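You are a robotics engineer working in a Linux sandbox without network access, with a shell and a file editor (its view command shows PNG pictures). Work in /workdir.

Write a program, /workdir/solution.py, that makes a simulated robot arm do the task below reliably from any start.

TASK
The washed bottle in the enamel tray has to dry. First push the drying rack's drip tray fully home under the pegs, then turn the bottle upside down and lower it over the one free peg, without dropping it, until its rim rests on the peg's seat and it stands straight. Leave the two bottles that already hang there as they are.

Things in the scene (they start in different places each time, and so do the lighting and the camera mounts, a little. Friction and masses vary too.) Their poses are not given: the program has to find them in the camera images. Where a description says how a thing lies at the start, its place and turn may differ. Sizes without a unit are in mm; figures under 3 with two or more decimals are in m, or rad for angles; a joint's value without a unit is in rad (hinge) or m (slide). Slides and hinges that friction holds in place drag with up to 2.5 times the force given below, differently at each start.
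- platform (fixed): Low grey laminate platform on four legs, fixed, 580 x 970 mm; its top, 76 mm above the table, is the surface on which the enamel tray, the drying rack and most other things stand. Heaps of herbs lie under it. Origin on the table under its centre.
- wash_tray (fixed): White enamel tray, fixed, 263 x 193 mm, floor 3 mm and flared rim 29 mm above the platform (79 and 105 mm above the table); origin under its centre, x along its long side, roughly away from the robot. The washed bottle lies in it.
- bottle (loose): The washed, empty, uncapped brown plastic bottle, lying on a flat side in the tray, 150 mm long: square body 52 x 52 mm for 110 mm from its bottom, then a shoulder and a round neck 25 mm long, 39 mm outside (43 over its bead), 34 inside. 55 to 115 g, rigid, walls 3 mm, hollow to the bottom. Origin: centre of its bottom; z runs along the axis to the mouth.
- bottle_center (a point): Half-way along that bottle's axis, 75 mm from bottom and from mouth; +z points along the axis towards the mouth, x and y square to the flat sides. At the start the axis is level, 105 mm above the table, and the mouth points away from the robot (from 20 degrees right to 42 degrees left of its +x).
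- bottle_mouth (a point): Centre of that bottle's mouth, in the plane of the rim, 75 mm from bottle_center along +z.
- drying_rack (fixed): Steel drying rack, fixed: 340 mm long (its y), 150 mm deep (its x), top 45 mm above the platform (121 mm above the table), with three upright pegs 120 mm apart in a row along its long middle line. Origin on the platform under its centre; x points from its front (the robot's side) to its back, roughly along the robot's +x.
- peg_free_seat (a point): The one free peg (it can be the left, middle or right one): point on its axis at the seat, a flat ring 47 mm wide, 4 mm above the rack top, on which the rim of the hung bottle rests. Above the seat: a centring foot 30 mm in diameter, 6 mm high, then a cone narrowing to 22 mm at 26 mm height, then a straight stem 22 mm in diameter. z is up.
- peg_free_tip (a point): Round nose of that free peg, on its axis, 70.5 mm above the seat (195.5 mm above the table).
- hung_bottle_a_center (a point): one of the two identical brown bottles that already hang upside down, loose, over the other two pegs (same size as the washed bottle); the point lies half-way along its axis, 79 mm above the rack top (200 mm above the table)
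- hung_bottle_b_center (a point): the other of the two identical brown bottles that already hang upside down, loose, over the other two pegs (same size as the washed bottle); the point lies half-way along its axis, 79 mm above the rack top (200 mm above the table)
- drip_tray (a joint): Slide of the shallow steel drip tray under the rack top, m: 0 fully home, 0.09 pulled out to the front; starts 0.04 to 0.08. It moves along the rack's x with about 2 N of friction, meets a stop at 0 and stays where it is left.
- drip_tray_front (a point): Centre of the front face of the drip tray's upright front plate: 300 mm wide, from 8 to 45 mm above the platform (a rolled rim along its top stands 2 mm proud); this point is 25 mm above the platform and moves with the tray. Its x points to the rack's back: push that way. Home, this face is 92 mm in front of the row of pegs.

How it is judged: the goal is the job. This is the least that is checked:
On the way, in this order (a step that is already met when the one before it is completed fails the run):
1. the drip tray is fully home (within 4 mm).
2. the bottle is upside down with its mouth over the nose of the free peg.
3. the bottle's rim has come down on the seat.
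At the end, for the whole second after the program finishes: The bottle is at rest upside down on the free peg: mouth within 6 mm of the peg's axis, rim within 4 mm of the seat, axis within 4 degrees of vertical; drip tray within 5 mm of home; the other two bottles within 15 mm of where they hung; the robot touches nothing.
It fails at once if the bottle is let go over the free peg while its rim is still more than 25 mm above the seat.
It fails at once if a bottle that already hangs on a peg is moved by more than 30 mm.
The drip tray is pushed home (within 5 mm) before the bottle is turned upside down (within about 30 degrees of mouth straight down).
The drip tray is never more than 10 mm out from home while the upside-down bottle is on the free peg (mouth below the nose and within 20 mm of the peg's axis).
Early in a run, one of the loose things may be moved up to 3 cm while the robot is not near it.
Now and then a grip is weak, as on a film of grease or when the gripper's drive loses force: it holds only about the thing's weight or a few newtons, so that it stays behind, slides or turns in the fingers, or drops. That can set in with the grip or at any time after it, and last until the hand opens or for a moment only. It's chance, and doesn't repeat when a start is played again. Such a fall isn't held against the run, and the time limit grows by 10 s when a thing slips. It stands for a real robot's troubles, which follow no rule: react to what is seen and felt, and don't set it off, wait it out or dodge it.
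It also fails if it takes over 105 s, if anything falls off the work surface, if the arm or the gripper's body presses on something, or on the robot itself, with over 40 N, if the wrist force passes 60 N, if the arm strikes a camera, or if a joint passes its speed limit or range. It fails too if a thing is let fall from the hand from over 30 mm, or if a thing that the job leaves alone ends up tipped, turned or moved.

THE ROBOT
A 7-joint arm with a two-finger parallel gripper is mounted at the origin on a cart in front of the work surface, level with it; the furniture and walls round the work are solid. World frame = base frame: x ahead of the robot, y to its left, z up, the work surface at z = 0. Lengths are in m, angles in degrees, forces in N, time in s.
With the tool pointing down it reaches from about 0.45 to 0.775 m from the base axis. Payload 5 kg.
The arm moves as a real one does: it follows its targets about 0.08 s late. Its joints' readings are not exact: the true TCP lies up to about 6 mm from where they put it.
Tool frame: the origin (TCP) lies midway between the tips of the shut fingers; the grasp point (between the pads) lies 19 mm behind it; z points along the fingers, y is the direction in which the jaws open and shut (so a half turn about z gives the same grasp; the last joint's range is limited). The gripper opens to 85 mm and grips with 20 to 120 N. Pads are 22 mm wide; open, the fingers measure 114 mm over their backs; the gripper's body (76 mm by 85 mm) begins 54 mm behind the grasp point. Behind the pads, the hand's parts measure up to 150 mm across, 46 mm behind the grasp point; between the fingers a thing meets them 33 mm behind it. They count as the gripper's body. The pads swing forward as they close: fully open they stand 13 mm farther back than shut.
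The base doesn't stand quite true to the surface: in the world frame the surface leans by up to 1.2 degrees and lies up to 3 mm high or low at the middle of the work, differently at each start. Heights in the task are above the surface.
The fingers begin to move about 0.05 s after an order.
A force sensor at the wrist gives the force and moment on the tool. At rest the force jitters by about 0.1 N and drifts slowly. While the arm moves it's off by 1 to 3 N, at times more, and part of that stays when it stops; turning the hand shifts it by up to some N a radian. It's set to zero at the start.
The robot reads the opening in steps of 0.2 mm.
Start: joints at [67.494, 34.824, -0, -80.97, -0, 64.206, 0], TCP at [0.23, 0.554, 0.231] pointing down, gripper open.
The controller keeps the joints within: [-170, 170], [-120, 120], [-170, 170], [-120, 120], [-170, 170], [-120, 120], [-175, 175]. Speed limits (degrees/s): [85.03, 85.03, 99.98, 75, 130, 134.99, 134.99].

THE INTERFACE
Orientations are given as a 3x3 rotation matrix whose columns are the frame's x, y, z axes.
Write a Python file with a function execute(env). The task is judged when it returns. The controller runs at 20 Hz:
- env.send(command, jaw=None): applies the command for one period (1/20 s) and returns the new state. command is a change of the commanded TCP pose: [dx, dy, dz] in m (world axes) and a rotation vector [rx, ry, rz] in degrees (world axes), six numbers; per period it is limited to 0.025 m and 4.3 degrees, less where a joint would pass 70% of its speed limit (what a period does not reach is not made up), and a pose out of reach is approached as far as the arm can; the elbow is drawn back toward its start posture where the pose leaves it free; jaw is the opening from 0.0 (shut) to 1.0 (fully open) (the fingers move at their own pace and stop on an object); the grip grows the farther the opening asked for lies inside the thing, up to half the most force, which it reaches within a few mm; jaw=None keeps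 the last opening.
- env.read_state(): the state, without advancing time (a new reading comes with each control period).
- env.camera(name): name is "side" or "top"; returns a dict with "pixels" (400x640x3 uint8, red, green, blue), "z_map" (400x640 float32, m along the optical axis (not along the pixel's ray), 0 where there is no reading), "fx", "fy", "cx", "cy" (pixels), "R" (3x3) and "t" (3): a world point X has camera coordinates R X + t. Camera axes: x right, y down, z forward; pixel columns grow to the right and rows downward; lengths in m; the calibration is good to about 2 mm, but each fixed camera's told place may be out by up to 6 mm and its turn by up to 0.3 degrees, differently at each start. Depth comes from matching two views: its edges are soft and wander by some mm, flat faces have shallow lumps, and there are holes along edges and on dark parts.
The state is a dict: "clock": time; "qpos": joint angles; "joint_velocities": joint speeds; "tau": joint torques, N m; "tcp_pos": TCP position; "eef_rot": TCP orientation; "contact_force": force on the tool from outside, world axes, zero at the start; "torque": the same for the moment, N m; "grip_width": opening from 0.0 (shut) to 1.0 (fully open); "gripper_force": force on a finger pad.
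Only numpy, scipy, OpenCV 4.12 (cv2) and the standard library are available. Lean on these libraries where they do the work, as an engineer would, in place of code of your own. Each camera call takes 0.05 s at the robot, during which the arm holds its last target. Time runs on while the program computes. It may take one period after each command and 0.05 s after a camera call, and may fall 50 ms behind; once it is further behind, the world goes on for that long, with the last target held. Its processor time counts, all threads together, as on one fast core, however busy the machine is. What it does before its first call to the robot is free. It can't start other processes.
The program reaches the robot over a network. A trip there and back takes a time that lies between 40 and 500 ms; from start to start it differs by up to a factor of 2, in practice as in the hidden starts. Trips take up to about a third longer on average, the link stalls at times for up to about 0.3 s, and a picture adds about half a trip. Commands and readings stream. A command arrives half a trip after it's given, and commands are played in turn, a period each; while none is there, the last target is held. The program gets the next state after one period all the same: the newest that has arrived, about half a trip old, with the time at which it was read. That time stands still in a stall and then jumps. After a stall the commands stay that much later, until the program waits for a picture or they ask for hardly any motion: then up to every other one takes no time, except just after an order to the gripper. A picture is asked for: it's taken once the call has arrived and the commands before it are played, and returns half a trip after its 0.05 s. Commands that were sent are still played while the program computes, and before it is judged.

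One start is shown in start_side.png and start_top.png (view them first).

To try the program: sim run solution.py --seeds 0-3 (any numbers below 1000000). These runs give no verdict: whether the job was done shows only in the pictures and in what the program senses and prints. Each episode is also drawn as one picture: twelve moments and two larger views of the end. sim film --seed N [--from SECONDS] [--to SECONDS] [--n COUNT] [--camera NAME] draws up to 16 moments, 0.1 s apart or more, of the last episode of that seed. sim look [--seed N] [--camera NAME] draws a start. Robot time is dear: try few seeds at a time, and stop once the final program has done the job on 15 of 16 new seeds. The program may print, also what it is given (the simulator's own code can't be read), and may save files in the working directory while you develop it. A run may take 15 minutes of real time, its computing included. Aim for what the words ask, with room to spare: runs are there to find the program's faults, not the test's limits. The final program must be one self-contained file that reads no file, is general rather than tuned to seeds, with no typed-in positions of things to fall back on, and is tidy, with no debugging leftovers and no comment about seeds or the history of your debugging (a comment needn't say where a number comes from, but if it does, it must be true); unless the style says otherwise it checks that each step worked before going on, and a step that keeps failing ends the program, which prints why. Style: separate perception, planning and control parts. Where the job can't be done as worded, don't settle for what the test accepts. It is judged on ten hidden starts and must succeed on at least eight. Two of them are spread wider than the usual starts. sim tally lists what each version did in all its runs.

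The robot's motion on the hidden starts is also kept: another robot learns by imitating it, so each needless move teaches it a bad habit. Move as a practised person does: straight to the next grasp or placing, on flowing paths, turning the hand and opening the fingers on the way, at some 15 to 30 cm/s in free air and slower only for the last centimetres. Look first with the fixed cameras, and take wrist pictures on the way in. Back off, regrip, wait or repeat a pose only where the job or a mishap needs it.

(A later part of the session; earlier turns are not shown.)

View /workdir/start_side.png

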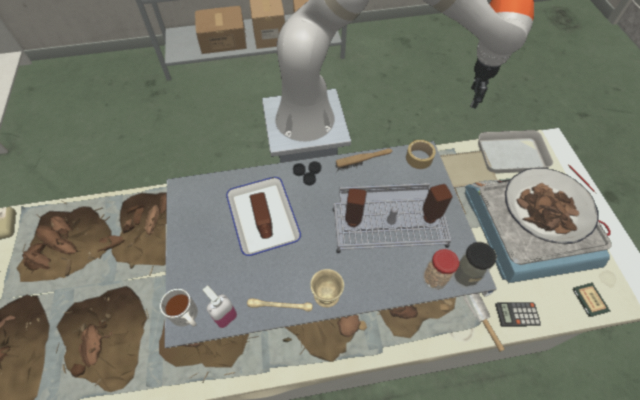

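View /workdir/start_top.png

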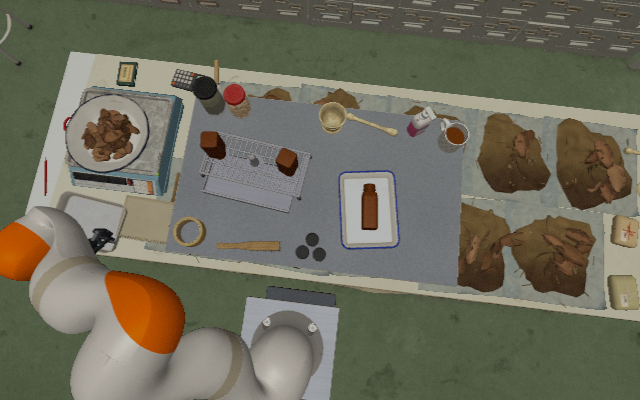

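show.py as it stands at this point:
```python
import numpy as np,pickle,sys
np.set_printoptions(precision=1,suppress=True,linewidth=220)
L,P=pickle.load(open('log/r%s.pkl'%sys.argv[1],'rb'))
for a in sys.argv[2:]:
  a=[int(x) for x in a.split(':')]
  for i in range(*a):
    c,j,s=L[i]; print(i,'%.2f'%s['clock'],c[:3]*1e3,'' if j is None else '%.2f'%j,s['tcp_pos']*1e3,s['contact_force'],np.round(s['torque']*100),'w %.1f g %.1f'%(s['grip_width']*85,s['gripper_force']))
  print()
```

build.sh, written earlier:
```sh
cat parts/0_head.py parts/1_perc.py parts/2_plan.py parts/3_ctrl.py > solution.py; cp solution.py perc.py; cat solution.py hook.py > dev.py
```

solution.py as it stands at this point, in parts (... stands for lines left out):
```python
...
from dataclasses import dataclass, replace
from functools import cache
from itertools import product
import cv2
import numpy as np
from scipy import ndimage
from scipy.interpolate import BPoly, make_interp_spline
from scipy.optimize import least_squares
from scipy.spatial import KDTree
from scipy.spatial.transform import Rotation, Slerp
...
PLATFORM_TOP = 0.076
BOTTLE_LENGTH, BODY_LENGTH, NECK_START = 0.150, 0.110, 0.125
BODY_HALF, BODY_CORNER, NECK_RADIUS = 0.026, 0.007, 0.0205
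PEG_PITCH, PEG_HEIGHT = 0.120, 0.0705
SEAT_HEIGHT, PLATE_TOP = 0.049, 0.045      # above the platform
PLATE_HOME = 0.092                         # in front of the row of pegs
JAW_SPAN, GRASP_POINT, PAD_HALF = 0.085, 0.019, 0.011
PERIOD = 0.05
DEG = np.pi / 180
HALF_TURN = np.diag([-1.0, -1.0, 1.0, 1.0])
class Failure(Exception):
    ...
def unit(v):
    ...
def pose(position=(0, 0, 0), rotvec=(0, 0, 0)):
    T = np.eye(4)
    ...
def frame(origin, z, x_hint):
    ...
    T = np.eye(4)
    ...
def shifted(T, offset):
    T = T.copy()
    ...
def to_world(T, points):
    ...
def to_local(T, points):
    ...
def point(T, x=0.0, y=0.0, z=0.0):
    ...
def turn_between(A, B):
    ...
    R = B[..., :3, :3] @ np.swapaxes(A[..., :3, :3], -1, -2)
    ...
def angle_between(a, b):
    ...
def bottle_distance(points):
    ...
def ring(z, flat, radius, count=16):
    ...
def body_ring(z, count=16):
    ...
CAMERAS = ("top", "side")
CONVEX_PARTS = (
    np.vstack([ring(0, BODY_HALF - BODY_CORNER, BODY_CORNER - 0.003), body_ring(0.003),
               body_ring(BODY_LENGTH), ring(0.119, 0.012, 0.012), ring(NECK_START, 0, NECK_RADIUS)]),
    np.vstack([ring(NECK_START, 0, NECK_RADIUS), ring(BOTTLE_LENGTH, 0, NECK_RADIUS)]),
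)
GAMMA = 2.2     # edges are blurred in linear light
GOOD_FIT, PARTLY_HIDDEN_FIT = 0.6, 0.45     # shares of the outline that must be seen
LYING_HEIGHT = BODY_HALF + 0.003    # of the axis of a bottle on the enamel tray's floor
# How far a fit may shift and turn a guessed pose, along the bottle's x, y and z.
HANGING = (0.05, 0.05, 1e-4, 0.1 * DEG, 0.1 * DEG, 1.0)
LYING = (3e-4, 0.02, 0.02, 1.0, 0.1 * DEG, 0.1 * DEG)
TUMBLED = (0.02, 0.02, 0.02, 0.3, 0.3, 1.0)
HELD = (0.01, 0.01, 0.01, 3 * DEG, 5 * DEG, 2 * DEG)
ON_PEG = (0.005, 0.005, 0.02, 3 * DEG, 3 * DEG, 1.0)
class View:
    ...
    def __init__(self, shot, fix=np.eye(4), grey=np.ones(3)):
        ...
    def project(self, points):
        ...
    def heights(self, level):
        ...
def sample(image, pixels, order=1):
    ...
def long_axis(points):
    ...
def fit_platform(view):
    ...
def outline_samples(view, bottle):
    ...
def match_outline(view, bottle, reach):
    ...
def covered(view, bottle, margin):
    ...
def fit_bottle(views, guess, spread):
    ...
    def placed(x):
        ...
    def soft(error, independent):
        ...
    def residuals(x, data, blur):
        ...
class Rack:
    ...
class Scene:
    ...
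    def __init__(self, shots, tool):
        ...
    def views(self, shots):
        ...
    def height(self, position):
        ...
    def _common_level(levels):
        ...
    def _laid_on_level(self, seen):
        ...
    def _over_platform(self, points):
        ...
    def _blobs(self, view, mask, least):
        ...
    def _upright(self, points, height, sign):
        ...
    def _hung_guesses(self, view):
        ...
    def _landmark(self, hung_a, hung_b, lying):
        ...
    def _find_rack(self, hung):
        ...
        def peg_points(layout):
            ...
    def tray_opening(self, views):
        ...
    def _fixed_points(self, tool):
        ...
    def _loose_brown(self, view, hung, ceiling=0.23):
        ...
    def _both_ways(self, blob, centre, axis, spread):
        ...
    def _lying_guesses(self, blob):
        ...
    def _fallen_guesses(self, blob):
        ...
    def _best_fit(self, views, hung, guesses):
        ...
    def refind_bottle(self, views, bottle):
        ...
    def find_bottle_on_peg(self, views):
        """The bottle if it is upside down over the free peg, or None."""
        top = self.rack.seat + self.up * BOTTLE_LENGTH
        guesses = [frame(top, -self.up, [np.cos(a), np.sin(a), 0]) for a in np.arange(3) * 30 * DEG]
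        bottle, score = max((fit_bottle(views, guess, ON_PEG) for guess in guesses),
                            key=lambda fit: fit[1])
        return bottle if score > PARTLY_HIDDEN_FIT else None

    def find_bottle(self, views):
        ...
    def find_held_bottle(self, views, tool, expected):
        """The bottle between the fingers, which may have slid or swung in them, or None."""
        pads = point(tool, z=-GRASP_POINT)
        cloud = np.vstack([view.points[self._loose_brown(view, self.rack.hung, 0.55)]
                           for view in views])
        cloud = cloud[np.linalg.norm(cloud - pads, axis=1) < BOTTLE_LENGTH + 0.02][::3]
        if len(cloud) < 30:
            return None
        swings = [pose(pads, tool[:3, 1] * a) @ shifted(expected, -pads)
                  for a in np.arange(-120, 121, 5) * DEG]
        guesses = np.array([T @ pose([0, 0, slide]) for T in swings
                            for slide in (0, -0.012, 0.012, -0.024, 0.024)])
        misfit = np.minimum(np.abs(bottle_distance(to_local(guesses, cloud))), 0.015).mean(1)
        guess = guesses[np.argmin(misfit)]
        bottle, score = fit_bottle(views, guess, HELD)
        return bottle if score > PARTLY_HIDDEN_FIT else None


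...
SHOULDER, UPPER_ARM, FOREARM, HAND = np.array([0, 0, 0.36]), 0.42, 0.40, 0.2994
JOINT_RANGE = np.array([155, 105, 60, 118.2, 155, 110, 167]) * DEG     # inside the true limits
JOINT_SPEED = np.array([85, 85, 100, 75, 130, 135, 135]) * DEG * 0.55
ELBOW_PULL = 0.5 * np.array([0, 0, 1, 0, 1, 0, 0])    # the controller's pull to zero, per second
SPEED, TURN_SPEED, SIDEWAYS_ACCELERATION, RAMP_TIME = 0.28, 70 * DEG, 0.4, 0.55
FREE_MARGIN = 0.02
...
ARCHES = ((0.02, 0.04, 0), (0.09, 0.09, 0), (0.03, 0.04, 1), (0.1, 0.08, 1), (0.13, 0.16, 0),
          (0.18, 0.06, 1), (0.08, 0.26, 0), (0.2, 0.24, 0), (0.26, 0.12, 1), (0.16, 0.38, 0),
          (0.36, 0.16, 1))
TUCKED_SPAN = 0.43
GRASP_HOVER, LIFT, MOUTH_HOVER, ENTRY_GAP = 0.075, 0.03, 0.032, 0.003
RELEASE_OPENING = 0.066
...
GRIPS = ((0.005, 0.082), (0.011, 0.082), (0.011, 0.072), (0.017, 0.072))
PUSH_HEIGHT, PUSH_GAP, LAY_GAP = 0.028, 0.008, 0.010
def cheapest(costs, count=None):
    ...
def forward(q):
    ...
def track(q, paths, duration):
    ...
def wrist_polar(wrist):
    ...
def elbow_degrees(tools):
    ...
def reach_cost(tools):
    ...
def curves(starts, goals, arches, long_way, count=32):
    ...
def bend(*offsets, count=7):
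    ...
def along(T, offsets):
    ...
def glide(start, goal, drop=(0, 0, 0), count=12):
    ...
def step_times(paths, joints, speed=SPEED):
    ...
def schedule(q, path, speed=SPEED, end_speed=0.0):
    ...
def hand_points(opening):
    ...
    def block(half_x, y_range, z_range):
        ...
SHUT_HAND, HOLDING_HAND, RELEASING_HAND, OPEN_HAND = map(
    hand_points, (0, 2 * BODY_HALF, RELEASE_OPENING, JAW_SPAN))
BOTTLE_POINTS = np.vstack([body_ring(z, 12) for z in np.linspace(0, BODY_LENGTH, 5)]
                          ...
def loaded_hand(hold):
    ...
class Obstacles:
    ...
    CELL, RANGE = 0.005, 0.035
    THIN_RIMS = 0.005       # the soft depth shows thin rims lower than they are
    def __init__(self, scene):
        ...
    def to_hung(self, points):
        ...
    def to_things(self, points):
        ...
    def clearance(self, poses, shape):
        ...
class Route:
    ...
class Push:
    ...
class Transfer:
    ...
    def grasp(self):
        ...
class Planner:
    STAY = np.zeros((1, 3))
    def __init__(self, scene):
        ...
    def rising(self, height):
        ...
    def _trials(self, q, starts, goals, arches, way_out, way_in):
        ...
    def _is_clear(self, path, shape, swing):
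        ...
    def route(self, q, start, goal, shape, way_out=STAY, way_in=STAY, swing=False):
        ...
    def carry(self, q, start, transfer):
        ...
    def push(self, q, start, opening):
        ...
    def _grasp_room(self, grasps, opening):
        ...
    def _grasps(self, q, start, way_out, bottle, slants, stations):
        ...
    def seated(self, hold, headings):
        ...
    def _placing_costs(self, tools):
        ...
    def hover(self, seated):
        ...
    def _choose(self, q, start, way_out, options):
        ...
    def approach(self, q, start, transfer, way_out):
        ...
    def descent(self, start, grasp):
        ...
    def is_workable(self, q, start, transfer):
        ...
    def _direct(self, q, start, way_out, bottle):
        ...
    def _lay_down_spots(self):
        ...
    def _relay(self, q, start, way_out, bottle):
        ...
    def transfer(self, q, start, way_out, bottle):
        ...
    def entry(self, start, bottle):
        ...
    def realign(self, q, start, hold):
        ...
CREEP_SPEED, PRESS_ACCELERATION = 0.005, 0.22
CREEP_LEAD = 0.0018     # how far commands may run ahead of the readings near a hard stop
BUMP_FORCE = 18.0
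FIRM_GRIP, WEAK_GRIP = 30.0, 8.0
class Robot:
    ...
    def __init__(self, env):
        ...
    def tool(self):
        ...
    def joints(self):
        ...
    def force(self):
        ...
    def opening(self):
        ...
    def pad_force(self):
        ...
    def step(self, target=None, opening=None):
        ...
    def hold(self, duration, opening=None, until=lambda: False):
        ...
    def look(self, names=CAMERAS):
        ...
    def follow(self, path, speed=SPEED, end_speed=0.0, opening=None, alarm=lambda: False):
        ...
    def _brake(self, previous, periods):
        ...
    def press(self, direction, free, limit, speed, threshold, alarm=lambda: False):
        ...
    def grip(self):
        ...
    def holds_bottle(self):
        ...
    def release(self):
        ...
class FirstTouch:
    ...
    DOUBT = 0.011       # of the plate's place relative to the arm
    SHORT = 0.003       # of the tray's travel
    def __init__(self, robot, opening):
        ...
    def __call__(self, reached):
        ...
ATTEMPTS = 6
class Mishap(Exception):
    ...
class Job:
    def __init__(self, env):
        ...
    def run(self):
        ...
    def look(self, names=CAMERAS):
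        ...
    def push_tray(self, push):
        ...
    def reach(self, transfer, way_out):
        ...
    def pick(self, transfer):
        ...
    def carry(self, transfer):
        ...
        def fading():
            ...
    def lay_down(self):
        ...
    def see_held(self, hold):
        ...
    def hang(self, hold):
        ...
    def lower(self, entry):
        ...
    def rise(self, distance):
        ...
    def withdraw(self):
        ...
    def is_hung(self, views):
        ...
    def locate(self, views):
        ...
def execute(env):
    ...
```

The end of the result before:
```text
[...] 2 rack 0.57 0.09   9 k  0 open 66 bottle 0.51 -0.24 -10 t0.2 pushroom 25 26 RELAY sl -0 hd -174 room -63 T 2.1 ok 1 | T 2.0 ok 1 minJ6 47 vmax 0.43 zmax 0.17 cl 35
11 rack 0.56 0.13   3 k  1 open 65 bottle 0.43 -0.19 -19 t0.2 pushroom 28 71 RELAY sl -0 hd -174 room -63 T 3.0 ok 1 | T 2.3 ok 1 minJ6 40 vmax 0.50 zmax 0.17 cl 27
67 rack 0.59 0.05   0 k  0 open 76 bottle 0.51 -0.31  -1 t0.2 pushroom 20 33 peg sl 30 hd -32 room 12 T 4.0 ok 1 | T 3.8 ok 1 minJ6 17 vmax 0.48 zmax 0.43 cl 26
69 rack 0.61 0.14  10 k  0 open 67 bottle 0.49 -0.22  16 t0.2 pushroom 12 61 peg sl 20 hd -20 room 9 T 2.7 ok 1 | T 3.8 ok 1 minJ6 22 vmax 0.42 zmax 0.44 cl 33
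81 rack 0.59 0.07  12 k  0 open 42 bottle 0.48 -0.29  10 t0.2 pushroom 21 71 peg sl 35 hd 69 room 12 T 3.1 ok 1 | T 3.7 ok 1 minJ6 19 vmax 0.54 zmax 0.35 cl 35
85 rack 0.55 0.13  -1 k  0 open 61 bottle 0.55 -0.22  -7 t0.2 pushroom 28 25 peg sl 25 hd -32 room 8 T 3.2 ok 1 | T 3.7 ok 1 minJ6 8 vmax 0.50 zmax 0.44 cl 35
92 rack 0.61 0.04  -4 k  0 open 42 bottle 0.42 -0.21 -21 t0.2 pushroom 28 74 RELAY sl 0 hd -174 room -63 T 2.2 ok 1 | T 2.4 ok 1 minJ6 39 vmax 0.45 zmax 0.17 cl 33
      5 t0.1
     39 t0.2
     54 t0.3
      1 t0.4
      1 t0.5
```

```bash
cd /workdir; python3 - <<'E'
s=open('parts/1_perc.py').read()
s=s.replace("GOOD_FIT, PARTLY_HIDDEN_FIT = 0.6, 0.45     # shares of the outline that must be seen\n","GOOD_FIT, ON_PEG_FIT, HELD_FIT = 0.6, 0.45, 0.3     # shares of the outline that must be seen\n")
s=s.replace("score > PARTLY_HIDDEN_FIT","score > ON_PEG_FIT",1).replace("score > PARTLY_HIDDEN_FIT","score > HELD_FIT",1)
open('parts/1_perc.py','w').write(s)
E
sh build.sh; grep -n "_FIT" solution.py
cat > mkfault.sh <<'E'
# name, start period in carry, opening mm, periods
cp dev.py f_$1.py; cat >> f_$1.py <<EOF
_c = Job.carry; _n=[0]
def carry(self, t):
    _n[0]+=1
    if _n[0]==1:
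        snd=_E.send; k=[0]
        def send(c, jaw=None):
            k[0]+=1
            if k[0]==$2: jaw=$3/85
            if k[0]==$2+$4 and jaw is None: jaw=0.
            return snd(c,jaw)
        _E.send=send
    return _c(self,t)
Job.carry=carry
EOF
E
sh mkfault.sh drop 28 60 5; sh mkfault.sh swing 25 51.6 6; sh mkfault.sh stay 2 58 10
cp dev.py f_relay.py; cat >> f_relay.py <<'E'
_d=Planner._direct; _m=[0]
def _dd(s,*a):
    _m[0]+=1
    return None if _m[0]==1 else _d(s,*a)
Planner._direct=_dd
E
sim run f_drop.py --seeds 11; sim run f_swing.py --seeds 12; sim run f_relay.py --seeds 13; sim run f_stay.py --seeds 14
```

```text
125:GOOD_FIT, ON_PEG_FIT, HELD_FIT = 0.6, 0.45, 0.3     # shares of the outline that must be seen
483:            if score > GOOD_FIT:
503:        return bottle if score > ON_PEG_FIT else None
524:        return bottle if score > HELD_FIT else None
seed 11: ran (32.15 s, 1.9 s of it while the program computed)
  peaks (forces smoothed over 0.04 s; joint_speed as a share of its limit): {'wrist_N': 22.49, 'joint_speed': 0.51}
  printed:
         1.0 tray_opening [0:0] Fmax 0 45.3
         1.2 transfer [0:0] Fmax 0 peg 1 slant 0 head -24
         6.3 press [47:101] Fmax 17 reached 57.2 free 55.0 F [-13.2   4.    9. ] touch 12.8 open 45.3
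        10.2 tray_opening [169:169] Fmax 0 -1.1
        10.3 reach [101:169] Fmax 24 moved [0. 0. 0.]
        11.9 pick [169:201] Fmax 19 w 51.8 pad 59
       carry raised Mishap('the bottle slid out of the fingers') 201 248
    the bottle slid out of the fingers; looking again
        14.5 withdraw [248:253] Fmax 4 
        15.3 find_bottle_on_peg [253:253] Fmax 0 False
        15.5 locate [253:253] Fmax 0 mouth-seat [ 186.8 -258.4  -20.4] tilt 90.0
        16.4 transfer [253:253] Fmax 0 peg 1 slant 0 head -20
        19.1 tray_opening [295:295] Fmax 0 -1.6
        19.2 reach [253:295] Fmax 6 moved [0. 0. 0.]
        20.8 pick [295:328] Fmax 17 w 51.3 pad 61
        24.6 carry [328:404] Fmax 7 w 51.1 pad 62 q [  48.3   33.1    1.  -114.8 -107.8   79.6  -30.5]
        25.4 see_held [404:404] Fmax 0 mouth-seat [-0.5 -5.8 96. ] tilt 0.4
        28.8 press [415:471] Fmax 9 reached 74.5 free 69.5 F [-2.6  1.4  8.2] 
        29.9 withdraw [471:493] Fmax 17 
        30.8 find_bottle_on_peg [493:493] Fmax 0 mouth-seat [-0.3  1.3  0.3] tilt 0.1
    the drip tray is home and the bottle hangs on the free peg
    log 40046 min pad while held 0.0
seed 11 drawn, picture: /workdir/pics/film_25_11.png
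1 run
seed 12: ran (23.66 s, 0.65 s of it while the program computed)
  peaks (forces smoothed over 0.04 s; joint_speed as a share of its limit): {'wrist_N': 23.28, 'joint_speed': 0.39}
  printed:
         1.0 tray_opening [0:0] Fmax 0 73.2
         1.2 transfer [0:0] Fmax 0 peg 1 slant -0 head 68
         7.5 press [47:126] Fmax 14 reached 84.1 free 78.5 F [-11.5   3.1   7.8] touch 8.3 open 73.2
        11.2 tray_opening [189:189] Fmax 0 -1.2
        11.3 reach [126:189] Fmax 24 moved [0. 0. 0.]
        13.0 pick [189:223] Fmax 14 w 51.3 pad 60
        16.4 carry [223:291] Fmax 15 w 51.3 pad 62 q [ -31.4   36.9    7.6 -108.2   83.7   88.2   33.8]
        17.4 see_held [291:291] Fmax 0 mouth-seat [-3.7 -6.  93.4] tilt 0.8
        20.2 press [300:348] Fmax 11 reached 72.3 free 69.5 F [ 0.3 -1.8 10.6] 
        21.2 withdraw [348:368] Fmax 22 
        22.2 find_bottle_on_peg [368:368] Fmax 0 mouth-seat [-0.1  0.1  1.8] tilt 0.7
    the drip tray is home and the bottle hangs on the free peg
    log 33635 min pad while held 59.83376383781433
seed 12 drawn, picture: /workdir/pics/film_26_12.png
1 run
seed 13: ran (34.68 s, 1.14 s of it while the program computed)
  peaks (forces smoothed over 0.04 s; joint_speed as a share of its limit): {'wrist_N': 50.97, 'joint_speed': 0.49}
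  printed:
         0.9 tray_opening [0:0] Fmax 0 63.8
         1.1 transfer [0:0] Fmax 0 peg 0 slant -0 head 150
         7.0 press [56:118] Fmax 17 reached 71.2 free 66.6 F [-12.9   2.5  10.1] touch 5.8 open 63.8
        10.7 tray_opening [182:182] Fmax 0 -0.4
        10.7 reach [118:182] Fmax 24 moved [0. 0. 0.]
        12.4 pick [182:215] Fmax 9 w 51.3 pad 60
        14.7 carry [215:261] Fmax 8 w 51.3 pad 62 q [-35.2  35.9  13.8 -93.1 -10.   53.  -87. ]
        17.2 press [261:312] Fmax 23 reached 9.2 free 3.0 F [-2.7  1.6 22.8] 
        18.4 withdraw [312:336] Fmax 53 
        19.4 find_bottle_on_peg [336:336] Fmax 0 False
        19.5 locate [336:336] Fmax 0 mouth-seat [ -51.4 -123.3  -20.4] tilt 90.0
        19.7 transfer [336:336] Fmax 0 peg 1 slant 50 head -56
        21.9 tray_opening [369:369] Fmax 0 3.0
        21.9 reach [336:369] Fmax 3 moved [0. 0. 0.]
        23.7 pick [369:405] Fmax 3 w 51.1 pad 62
        26.9 carry [405:467] Fmax 4 w 51.1 pad 67 q [ 15.5  21.7  -0.1 -87.9 -41.   63.4 -91.3]
        27.8 see_held [467:467] Fmax 0 mouth-seat [  4.4  -9.8 102.9] tilt 1.8
        31.3 press [479:536] Fmax 12 reached 74.7 free 69.5 F [-1.7  0.1 12.3] 
        32.5 withdraw [536:560] Fmax 34 
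        33.3 find_bottle_on_peg [560:560] Fmax 0 mouth-seat [ 0.3 -0.3  0.4] tilt 0.8
    the drip tray is home and the bottle hangs on the free peg
    log 66200 min pad while held 0.0
seed 13 drawn, picture: /workdir/pics/film_27_13.png
1 run
seed 14: stopped at 14.72 s: the force at the wrist passed 60 N (14.72 s, 0.47 s of it while the program computed)
  peaks (forces smoothed over 0.04 s; joint_speed as a share of its limit): {'wrist_N': 65.67, 'joint_speed': 0.43}
  printed:
         1.0 tray_opening [0:0] Fmax 0 78.7
         1.3 transfer [0:0] Fmax 0 peg 0 slant -0 head -46
         8.1 press [75:137] Fmax 16 reached 89.6 free 87.1 F [-12.7  -3.2   9. ] touch 11.4 open 78.7
        11.2 tray_opening [187:187] Fmax 0 -0.6
        11.2 reach [137:187] Fmax 26 moved [0. 0. 0.]
        13.0 pick [187:222] Fmax 8 w 51.3 pad 61
    log 50980 min pad while held 0
seed 14 drawn, picture: /workdir/pics/film_28_14.png
1 run
```

View /workdir/pics/film_28_14.png

View /workdir/pics/film_25_11.png

```bash
cd /workdir; python3 show.py 50980 220:245;  python3 show.py 66200 304:324 530:546; python3 show.py 33635 246:270:2
```

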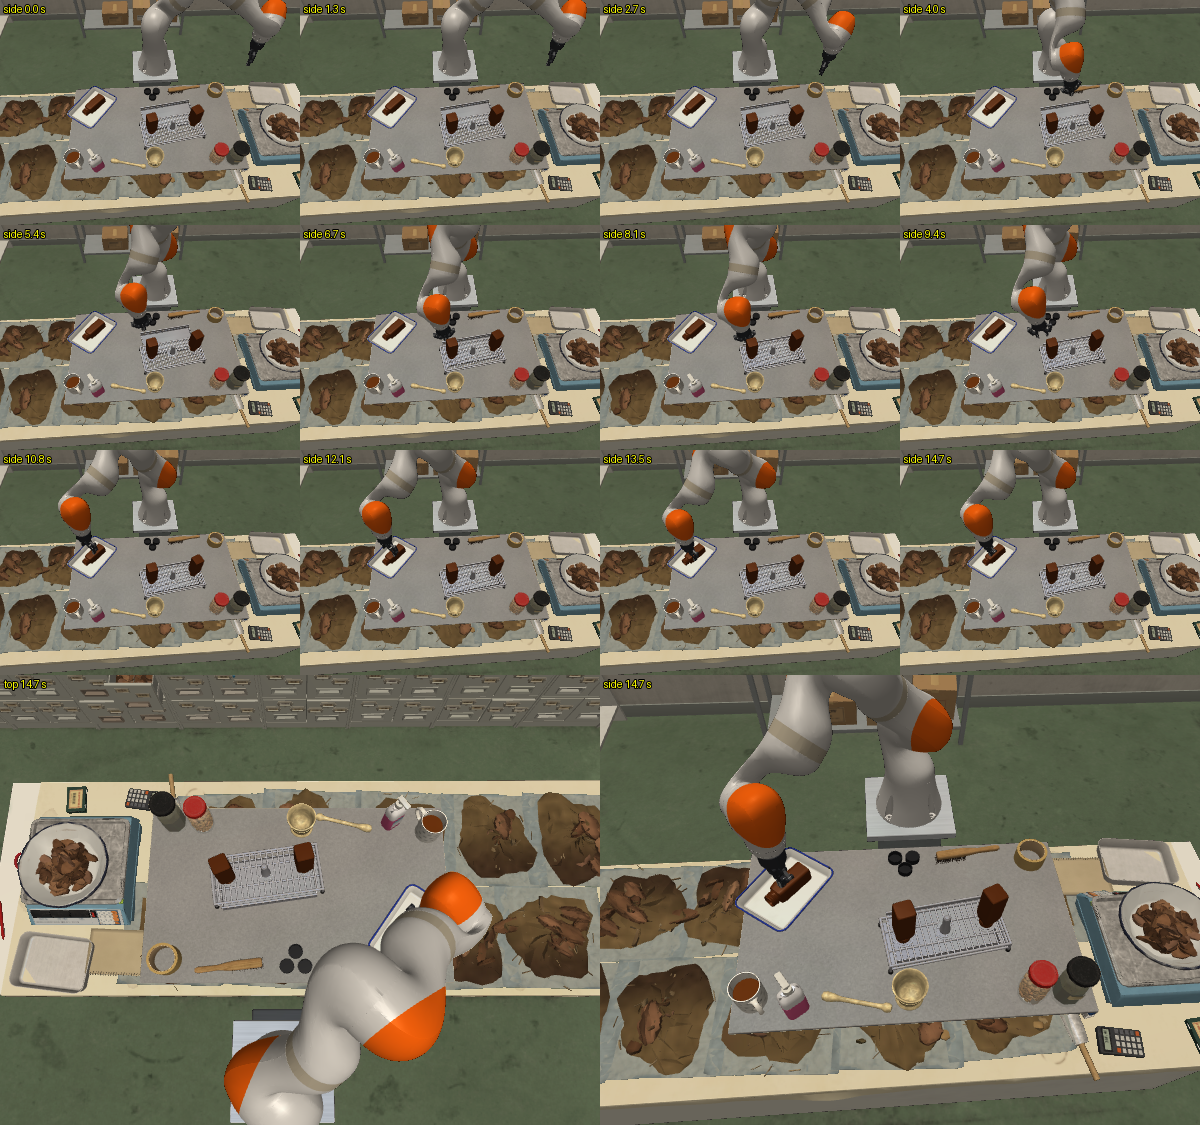

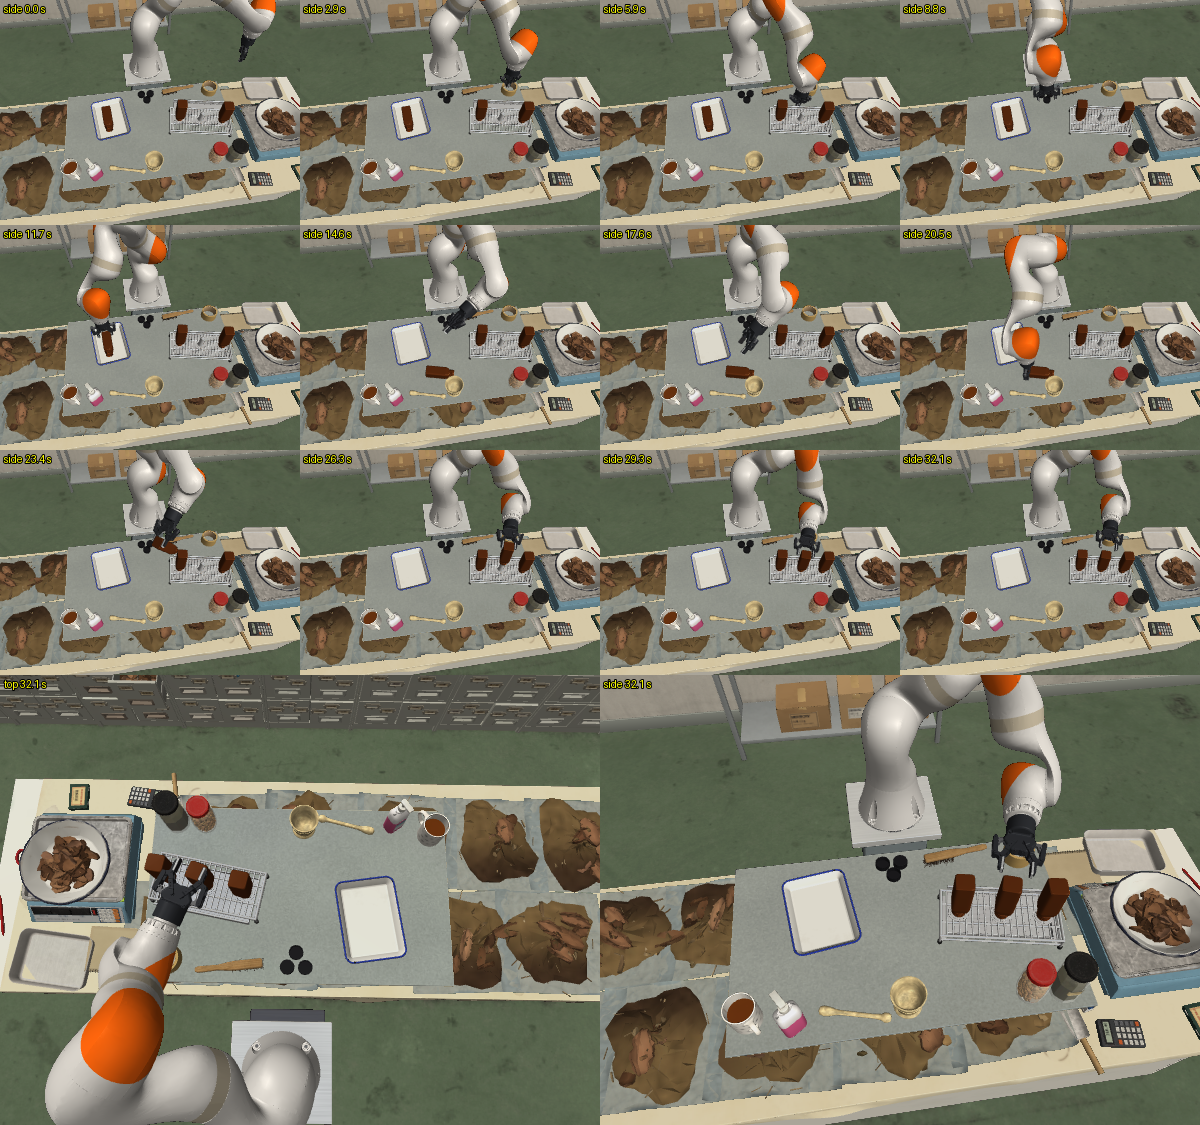

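```text
220 12.98 [0. 0. 0.] 0.00 [ 427.2 -409.3   92.4] [0.  0.7 1.9] [ 5. -4. -1.] w 52.0 g 2.2
221 13.03 [0. 0. 0.] 0.00 [ 427.3 -409.4   92.7] [-1.4  2.   7.1] [22. 31. -0.] w 51.3 g 60.7
222 13.08 [-0.   0.   0.2]  [ 427.3 -409.4   92.7] [-1.2  1.8  8.5] [20. 28. -2.] w 51.3 g 60.8
223 13.12 [-0.   0.   0.7] 0.68 [ 427.3 -409.4   92.7] [-1.2  1.8  8.5] [19. 28. -2.] w 51.3 g 60.8
224 13.17 [-0.   0.   1.9]  [ 427.3 -409.4   92.7] [-1.1  1.9  8.7] [20. 28. -2.] w 51.3 g 60.8
225 13.22 [-0.   0.   3.6]  [ 427.3 -409.4   92.7] [-1.2  1.8  8.9] [20. 28. -3.] w 51.3 g 60.8
226 13.27 [-0.   0.   5.8]  [ 427.3 -409.4   92.7] [-1.2  1.8  8.9] [19. 30. -3.] w 51.3 g 60.8
227 13.32 [-0.1  0.1  8. ]  [ 427.3 -409.4   92.7] [-1.4  1.8  9.2] [19. 29. -2.] w 51.3 g 60.8
228 13.37 [-0.   0.   6.1]  [ 427.3 -409.4   92.7] [-1.2  1.9  9.1] [19. 29. -2.] w 51.3 g 60.8
229 13.42 [0.2 0.1 4.7]  [ 427.3 -409.4   92.7] [-1.5  1.9  9. ] [19. 30. -3.] w 51.3 g 60.8
230 13.47 [1.2 0.6 2.4]  [ 427.3 -409.4   92.7] [-0.6  1.   6.1] [ 7. 16. -2.] w 51.3 g 60.9
231 13.50 [2.7 1.3 2.9]  [ 427.2 -409.4   92.8] [ 0.2  0.1 -0.9] [-2. -4.  0.] w 51.8 g 22.5
232 13.55 [4.9 2.4 3.8]  [ 427.1 -409.3   93.3] [ 0.2  0.2 -0.9] [0. 0. 1.] w 57.2 g 0.0
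233 13.60 [3.9 2.  3. ] 0.00 [ 427.1 -409.2   94.8] [ 0.4  0.1 -1.1] [ 1.  1. -1.] w 58.0 g 0.0
234 13.67 [2.9 1.5 2.3]  [ 427.  -409.2   99.2] [ 0.6  0.1 -2. ] [-0.  0. -0.] w 58.0 g 0.0
235 13.72 [2.  1.  1.5]  [ 426.9 -409.1  104.9] [ 0.1 -1.2 -1.3] [ 1.  1. -0.] w 58.0 g 0.0
236 13.74 [1.  0.5 0.8]  [ 426.9 -409.1  108.3] [-0.1 -0.8 -0.9] [0. 0. 1.] w 58.0 g 0.0
237 13.78 [-0. -0. -0.]  [ 427.  -409.2  112.8] [-0.6 -0.3  0.6] [-0.  0.  0.] w 58.0 g 0.0
238 13.82 [-0.2 -0.1 -0. ]  [ 427.1 -409.2  118.7] [-0.2 -0.6  0.4] [-1.  2. -0.] w 58.0 g 0.0
239 13.88 [-0.4 -0.2 -0. ]  [ 427.7 -409.   123. ] [-1.4 -1.5  0.7] [-3.  5.  0.] w 58.0 g 0.0
240 13.97 [-0.8 -0.4 -0.1]  [ 432.1 -406.7  129.3] [-0.4 -0.3 -0.6] [-5.  7. -0.] w 58.0 g 0.1
241 14.00 [-1.3 -0.6 -0.1]  [ 434.1 -405.7  131. ] [ 0.5  0.4 -0.3] [-1.  2.  1.] w 57.5 g 0.0
242 14.05 [-1.8 -0.9 -0.5]  [ 438.1 -403.7  134.1] [1.5 1.4 0. ] [ 1. -4. -0.] w 51.1 g 0.0
243 14.10 [-2.1 -1.  -0.9]  [ 441.5 -402.   136.6] [ 1.3  1.3 -0.4] [ 2. -4. -0.] w 43.6 g 0.0
244 14.14 [-2.3 -1.1 -1.6]  [ 443.5 -401.   138.2] [ 1.5  0.4 -0.1] [ 3. -5. -0.] w 37.4 g 0.0

304 16.88 [-0.   0.  -0.2]  [ 498.6 -234.7   89.8] [ 0.3  0.1 -0.9] [-4. -1.  1.] w 51.3 g 62.1
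305 16.94 [-0.   0.  -0.1]  [ 498.5 -234.7   89.6] [ 0.5  0.2 -0.7] [-4. -1.  1.] w 51.3 g 62.1
306 16.99 [-0.   0.  -0.1]  [ 498.6 -234.7   89.5] [ 0.4  0.2 -0.7] [-5. -1.  1.] w 51.3 g 62.1
307 17.03 [-0.   0.  -0.1]  [ 498.5 -234.7   89.4] [ 0.5  0.3 -1.1] [-4. -1.  1.] w 51.3 g 62.1
308 17.08 [-0.   0.  -0.2]  [ 498.5 -234.7   89.2] [ 0.3  0.  -1. ] [-5. -1.  0.] w 51.3 g 62.1
309 17.12 [-0.   0.  -0.2]  [ 498.6 -234.7   89.1] [-0.5  0.9  5.6] [11. 30. -0.] w 51.3 g 62.9
310 17.18 [-0.   0.  -0.1]  [ 498.6 -234.7   89. ] [-1.4  1.1 12.4] [18. 52.  3.] w 51.3 g 63.6
311 17.24 [ 0.  -0.   2.3]  [ 498.7 -234.7   88.9] [-2.7  1.6 22.8] [36. 90.  8.] w 51.3 g 64.7
312 17.30 [0. 0. 0.] 0.78 [ 498.8 -234.8   88.9] [-3.3  2.  28.9] [ 49. 115.  10.] w 51.3 g 65.5
313 17.34 [0. 0. 0.] 0.78 [ 498.9 -234.8   88.9] [-3.3  2.2 32.4] [ 57. 130.  12.] w 51.3 g 65.9
314 17.39 [0. 0. 0.] 0.78 [ 499.  -234.8   88.8] [-3.9  2.3 36.1] [ 63. 144.  12.] w 51.3 g 66.2
315 17.43 [0. 0. 0.] 0.78 [ 499.  -234.9   88.8] [-4.2  2.4 38.7] [ 69. 154.  14.] w 51.3 g 66.6
316 17.48 [0. 0. 0.] 0.78 [ 499.1 -234.9   88.8] [-4.7  2.8 43.2] [ 77. 169.  16.] w 51.3 g 67.0
317 17.52 [ 0.  -0.   0.1]  [ 499.1 -234.9   88.8] [-5.1  2.8 46. ] [ 82. 181.  17.] w 51.3 g 67.3
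318 17.54 [ 0.  -0.   0.4]  [ 499.1 -234.9   88.8] [-5.4  2.9 48.6] [ 86. 190.  18.] w 51.3 g 67.5
319 17.59 [ 0.  -0.   1.1]  [ 499.2 -234.9   88.7] [-5.7  3.2 52.9] [ 95. 205.  20.] w 51.3 g 68.0
320 17.65 [ 0.  -0.   2.2]  [ 499.2 -234.9   89. ] [ 1.4 -0.5  8.5] [-11.  -4.   4.] w 51.3 g 63.3
321 17.72 [ 0.  -0.   3.5]  [ 498.7 -234.8   89.4] [-0.1  0.1  0.3] [-0.  0.  1.] w 56.0 g 0.0
322 17.79 [ 0.1 -0.   4.9]  [ 498.6 -234.7   89.5] [ 0.2 -0.1  0.2] [-1. -2.  1.] w 65.4 g 0.0
323 17.84 [ 0.1 -0.   6.2]  [ 498.6 -234.7   89.5] [ 0.  -0.1 -0.1] [-1. -2.  0.] w 65.9 g 0.0

530 31.02 [-0.   0.  -0.2]  [604.4  -4.7 241.2] [ 0.  -0.1 -0.8] [66. 44. -1.] w 51.1 g 66.9
531 31.07 [-0.   0.  -0.2]  [604.4  -4.7 240.9] [ 0.3 -0.3 -1. ] [66. 44. -0.] w 51.1 g 66.9
532 31.09 [-0.   0.  -0.2]  [604.4  -4.7 240.8] [ 0.2 -0.1 -0.5] [60. 40.  1.] w 51.1 g 66.9
533 31.14 [-0.   0.  -0.2]  [604.4  -4.7 240.8] [-0.2 -0.2  2.5] [30. 38. -5.] w 51.1 g 67.1
534 31.22 [-0.   0.  -0.2]  [604.4  -4.8 240.7] [-1.1  0.   7.6] [-15.  31. -12.] w 51.1 g 67.7
535 31.27 [ 0.  -0.   2.2]  [604.5  -4.8 240.6] [-1.7  0.1 12.3] [-60.  27. -19.] w 51.1 g 68.2
536 31.32 [0. 0. 0.] 0.78 [604.6  -4.9 240.6] [-2.6  0.4 17.5] [-107.   24.  -27.] w 51.1 g 68.6
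537 31.37 [0. 0. 0.] 0.78 [604.6  -4.9 240.5] [-3.6  0.6 22.6] [-153.   23.  -35.] w 51.1 g 69.1
538 31.42 [0. 0. 0.] 0.78 [604.7  -5.  240.4] [-4.7  0.8 27.8] [-199.   23.  -44.] w 51.1 g 69.6
539 31.47 [0. 0. 0.] 0.78 [604.7  -5.  240.4] [-5.7  0.9 32.8] [-242.   24.  -53.] w 51.1 g 70.1
540 31.50 [0. 0. 0.] 0.78 [604.8  -5.  240.4] [-5.9  1.  33.3] [-245.   30.  -55.] w 51.1 g 70.3
541 31.55 [ 0.  -0.   0.1]  [604.7  -4.9 240.7] [-0.2  0.7  2.2] [42. 41. -4.] w 51.1 g 67.3
542 31.62 [ 0.  -0.   0.4]  [604.5  -4.7 241.1] [ 0.  -0.1  0.2] [56. 38. -1.] w 58.2 g 0.0
543 31.67 [ 0.  -0.   1.1]  [604.4  -4.7 241.2] [ 0.2 -0.2  0. ] [56. 38. -0.] w 64.2 g 0.0
544 31.71 [ 0.  -0.   2.2]  [604.4  -4.7 241.3] [ 0.1 -0.  -0.1] [56. 38.  0.] w 65.9 g 0.0
545 31.76 [ 0.  -0.   3.5]  [604.4  -4.7 241.3] [ 0.1 -0.3 -0.1] [57. 38.  0.] w 65.9 g 0.0

246 14.19 [-0.9 10.8  5.4]  [ 357.5 -181.9  158.4] [ 1.1  0.  -0.5] [-21.  -6.   0.] w 51.3 g 62.3
248 14.31 [ 0.2 10.5  5.8]  [ 348.5 -157.2  168.7] [-1.8 -1.1 -0.4] [-30. -12.   1.] w 51.3 g 62.3
250 14.40 [ 1.2 10.1  6.2]  [ 342.9 -137.2  177. ] [-1.  -0.4  0. ] [-37. -15.   1.] w 51.3 g 62.3
252 14.51 [2.3 9.6 6.6]  [ 338.4 -113.6  187.6] [-0.7  1.8 -0.6] [-47. -17.   1.] w 51.3 g 62.3
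254 14.61 [3.3 9.  6.9]  [336.1 -91.9 198.1] [-0.8 -0.2  1. ] [-56. -20.   1.] w 51.3 g 62.3
256 14.70 [4.2 8.4 7. ]  [335.8 -72.5 208.4] [-0.3  1.6 -1.8] [-64. -21.   1.] w 51.3 g 62.3
258 14.81 [5.  7.8 7.1]  [337.6 -50.2 221.5] [-0.4  0.   0.2] [-72. -21.   1.] w 51.3 g 62.3
260 14.86 [5.8 7.  7.1]  [339.2 -40.3 227.9] [-0.7  0.5 -0.2] [-78. -22.   1.] w 51.3 g 62.3
262 14.96 [6.5 6.2 7.1]  [343.9 -21.1 241.1] [-0.9 -1.  -1.8] [-85. -22.   1.] w 51.3 g 62.3
264 15.03 [7.3 5.4 6.9]  [348.1  -9.  250.1] [ 0.6 -1.3 -3.3] [-88. -19.   1.] w 51.3 g 62.3
266 15.18 [8.  4.4 6.6]  [361.6  17.4 272.4] [-1.7  1.6 -1.9] [-99. -17.   0.] w 51.3 g 62.3
268 15.29 [8.7 3.3 6.1]  [373.5  33.3 287.8] [ 0.7  0.5 -1.5] [-106.  -13.    1.] w 51.3 g 62.3
```

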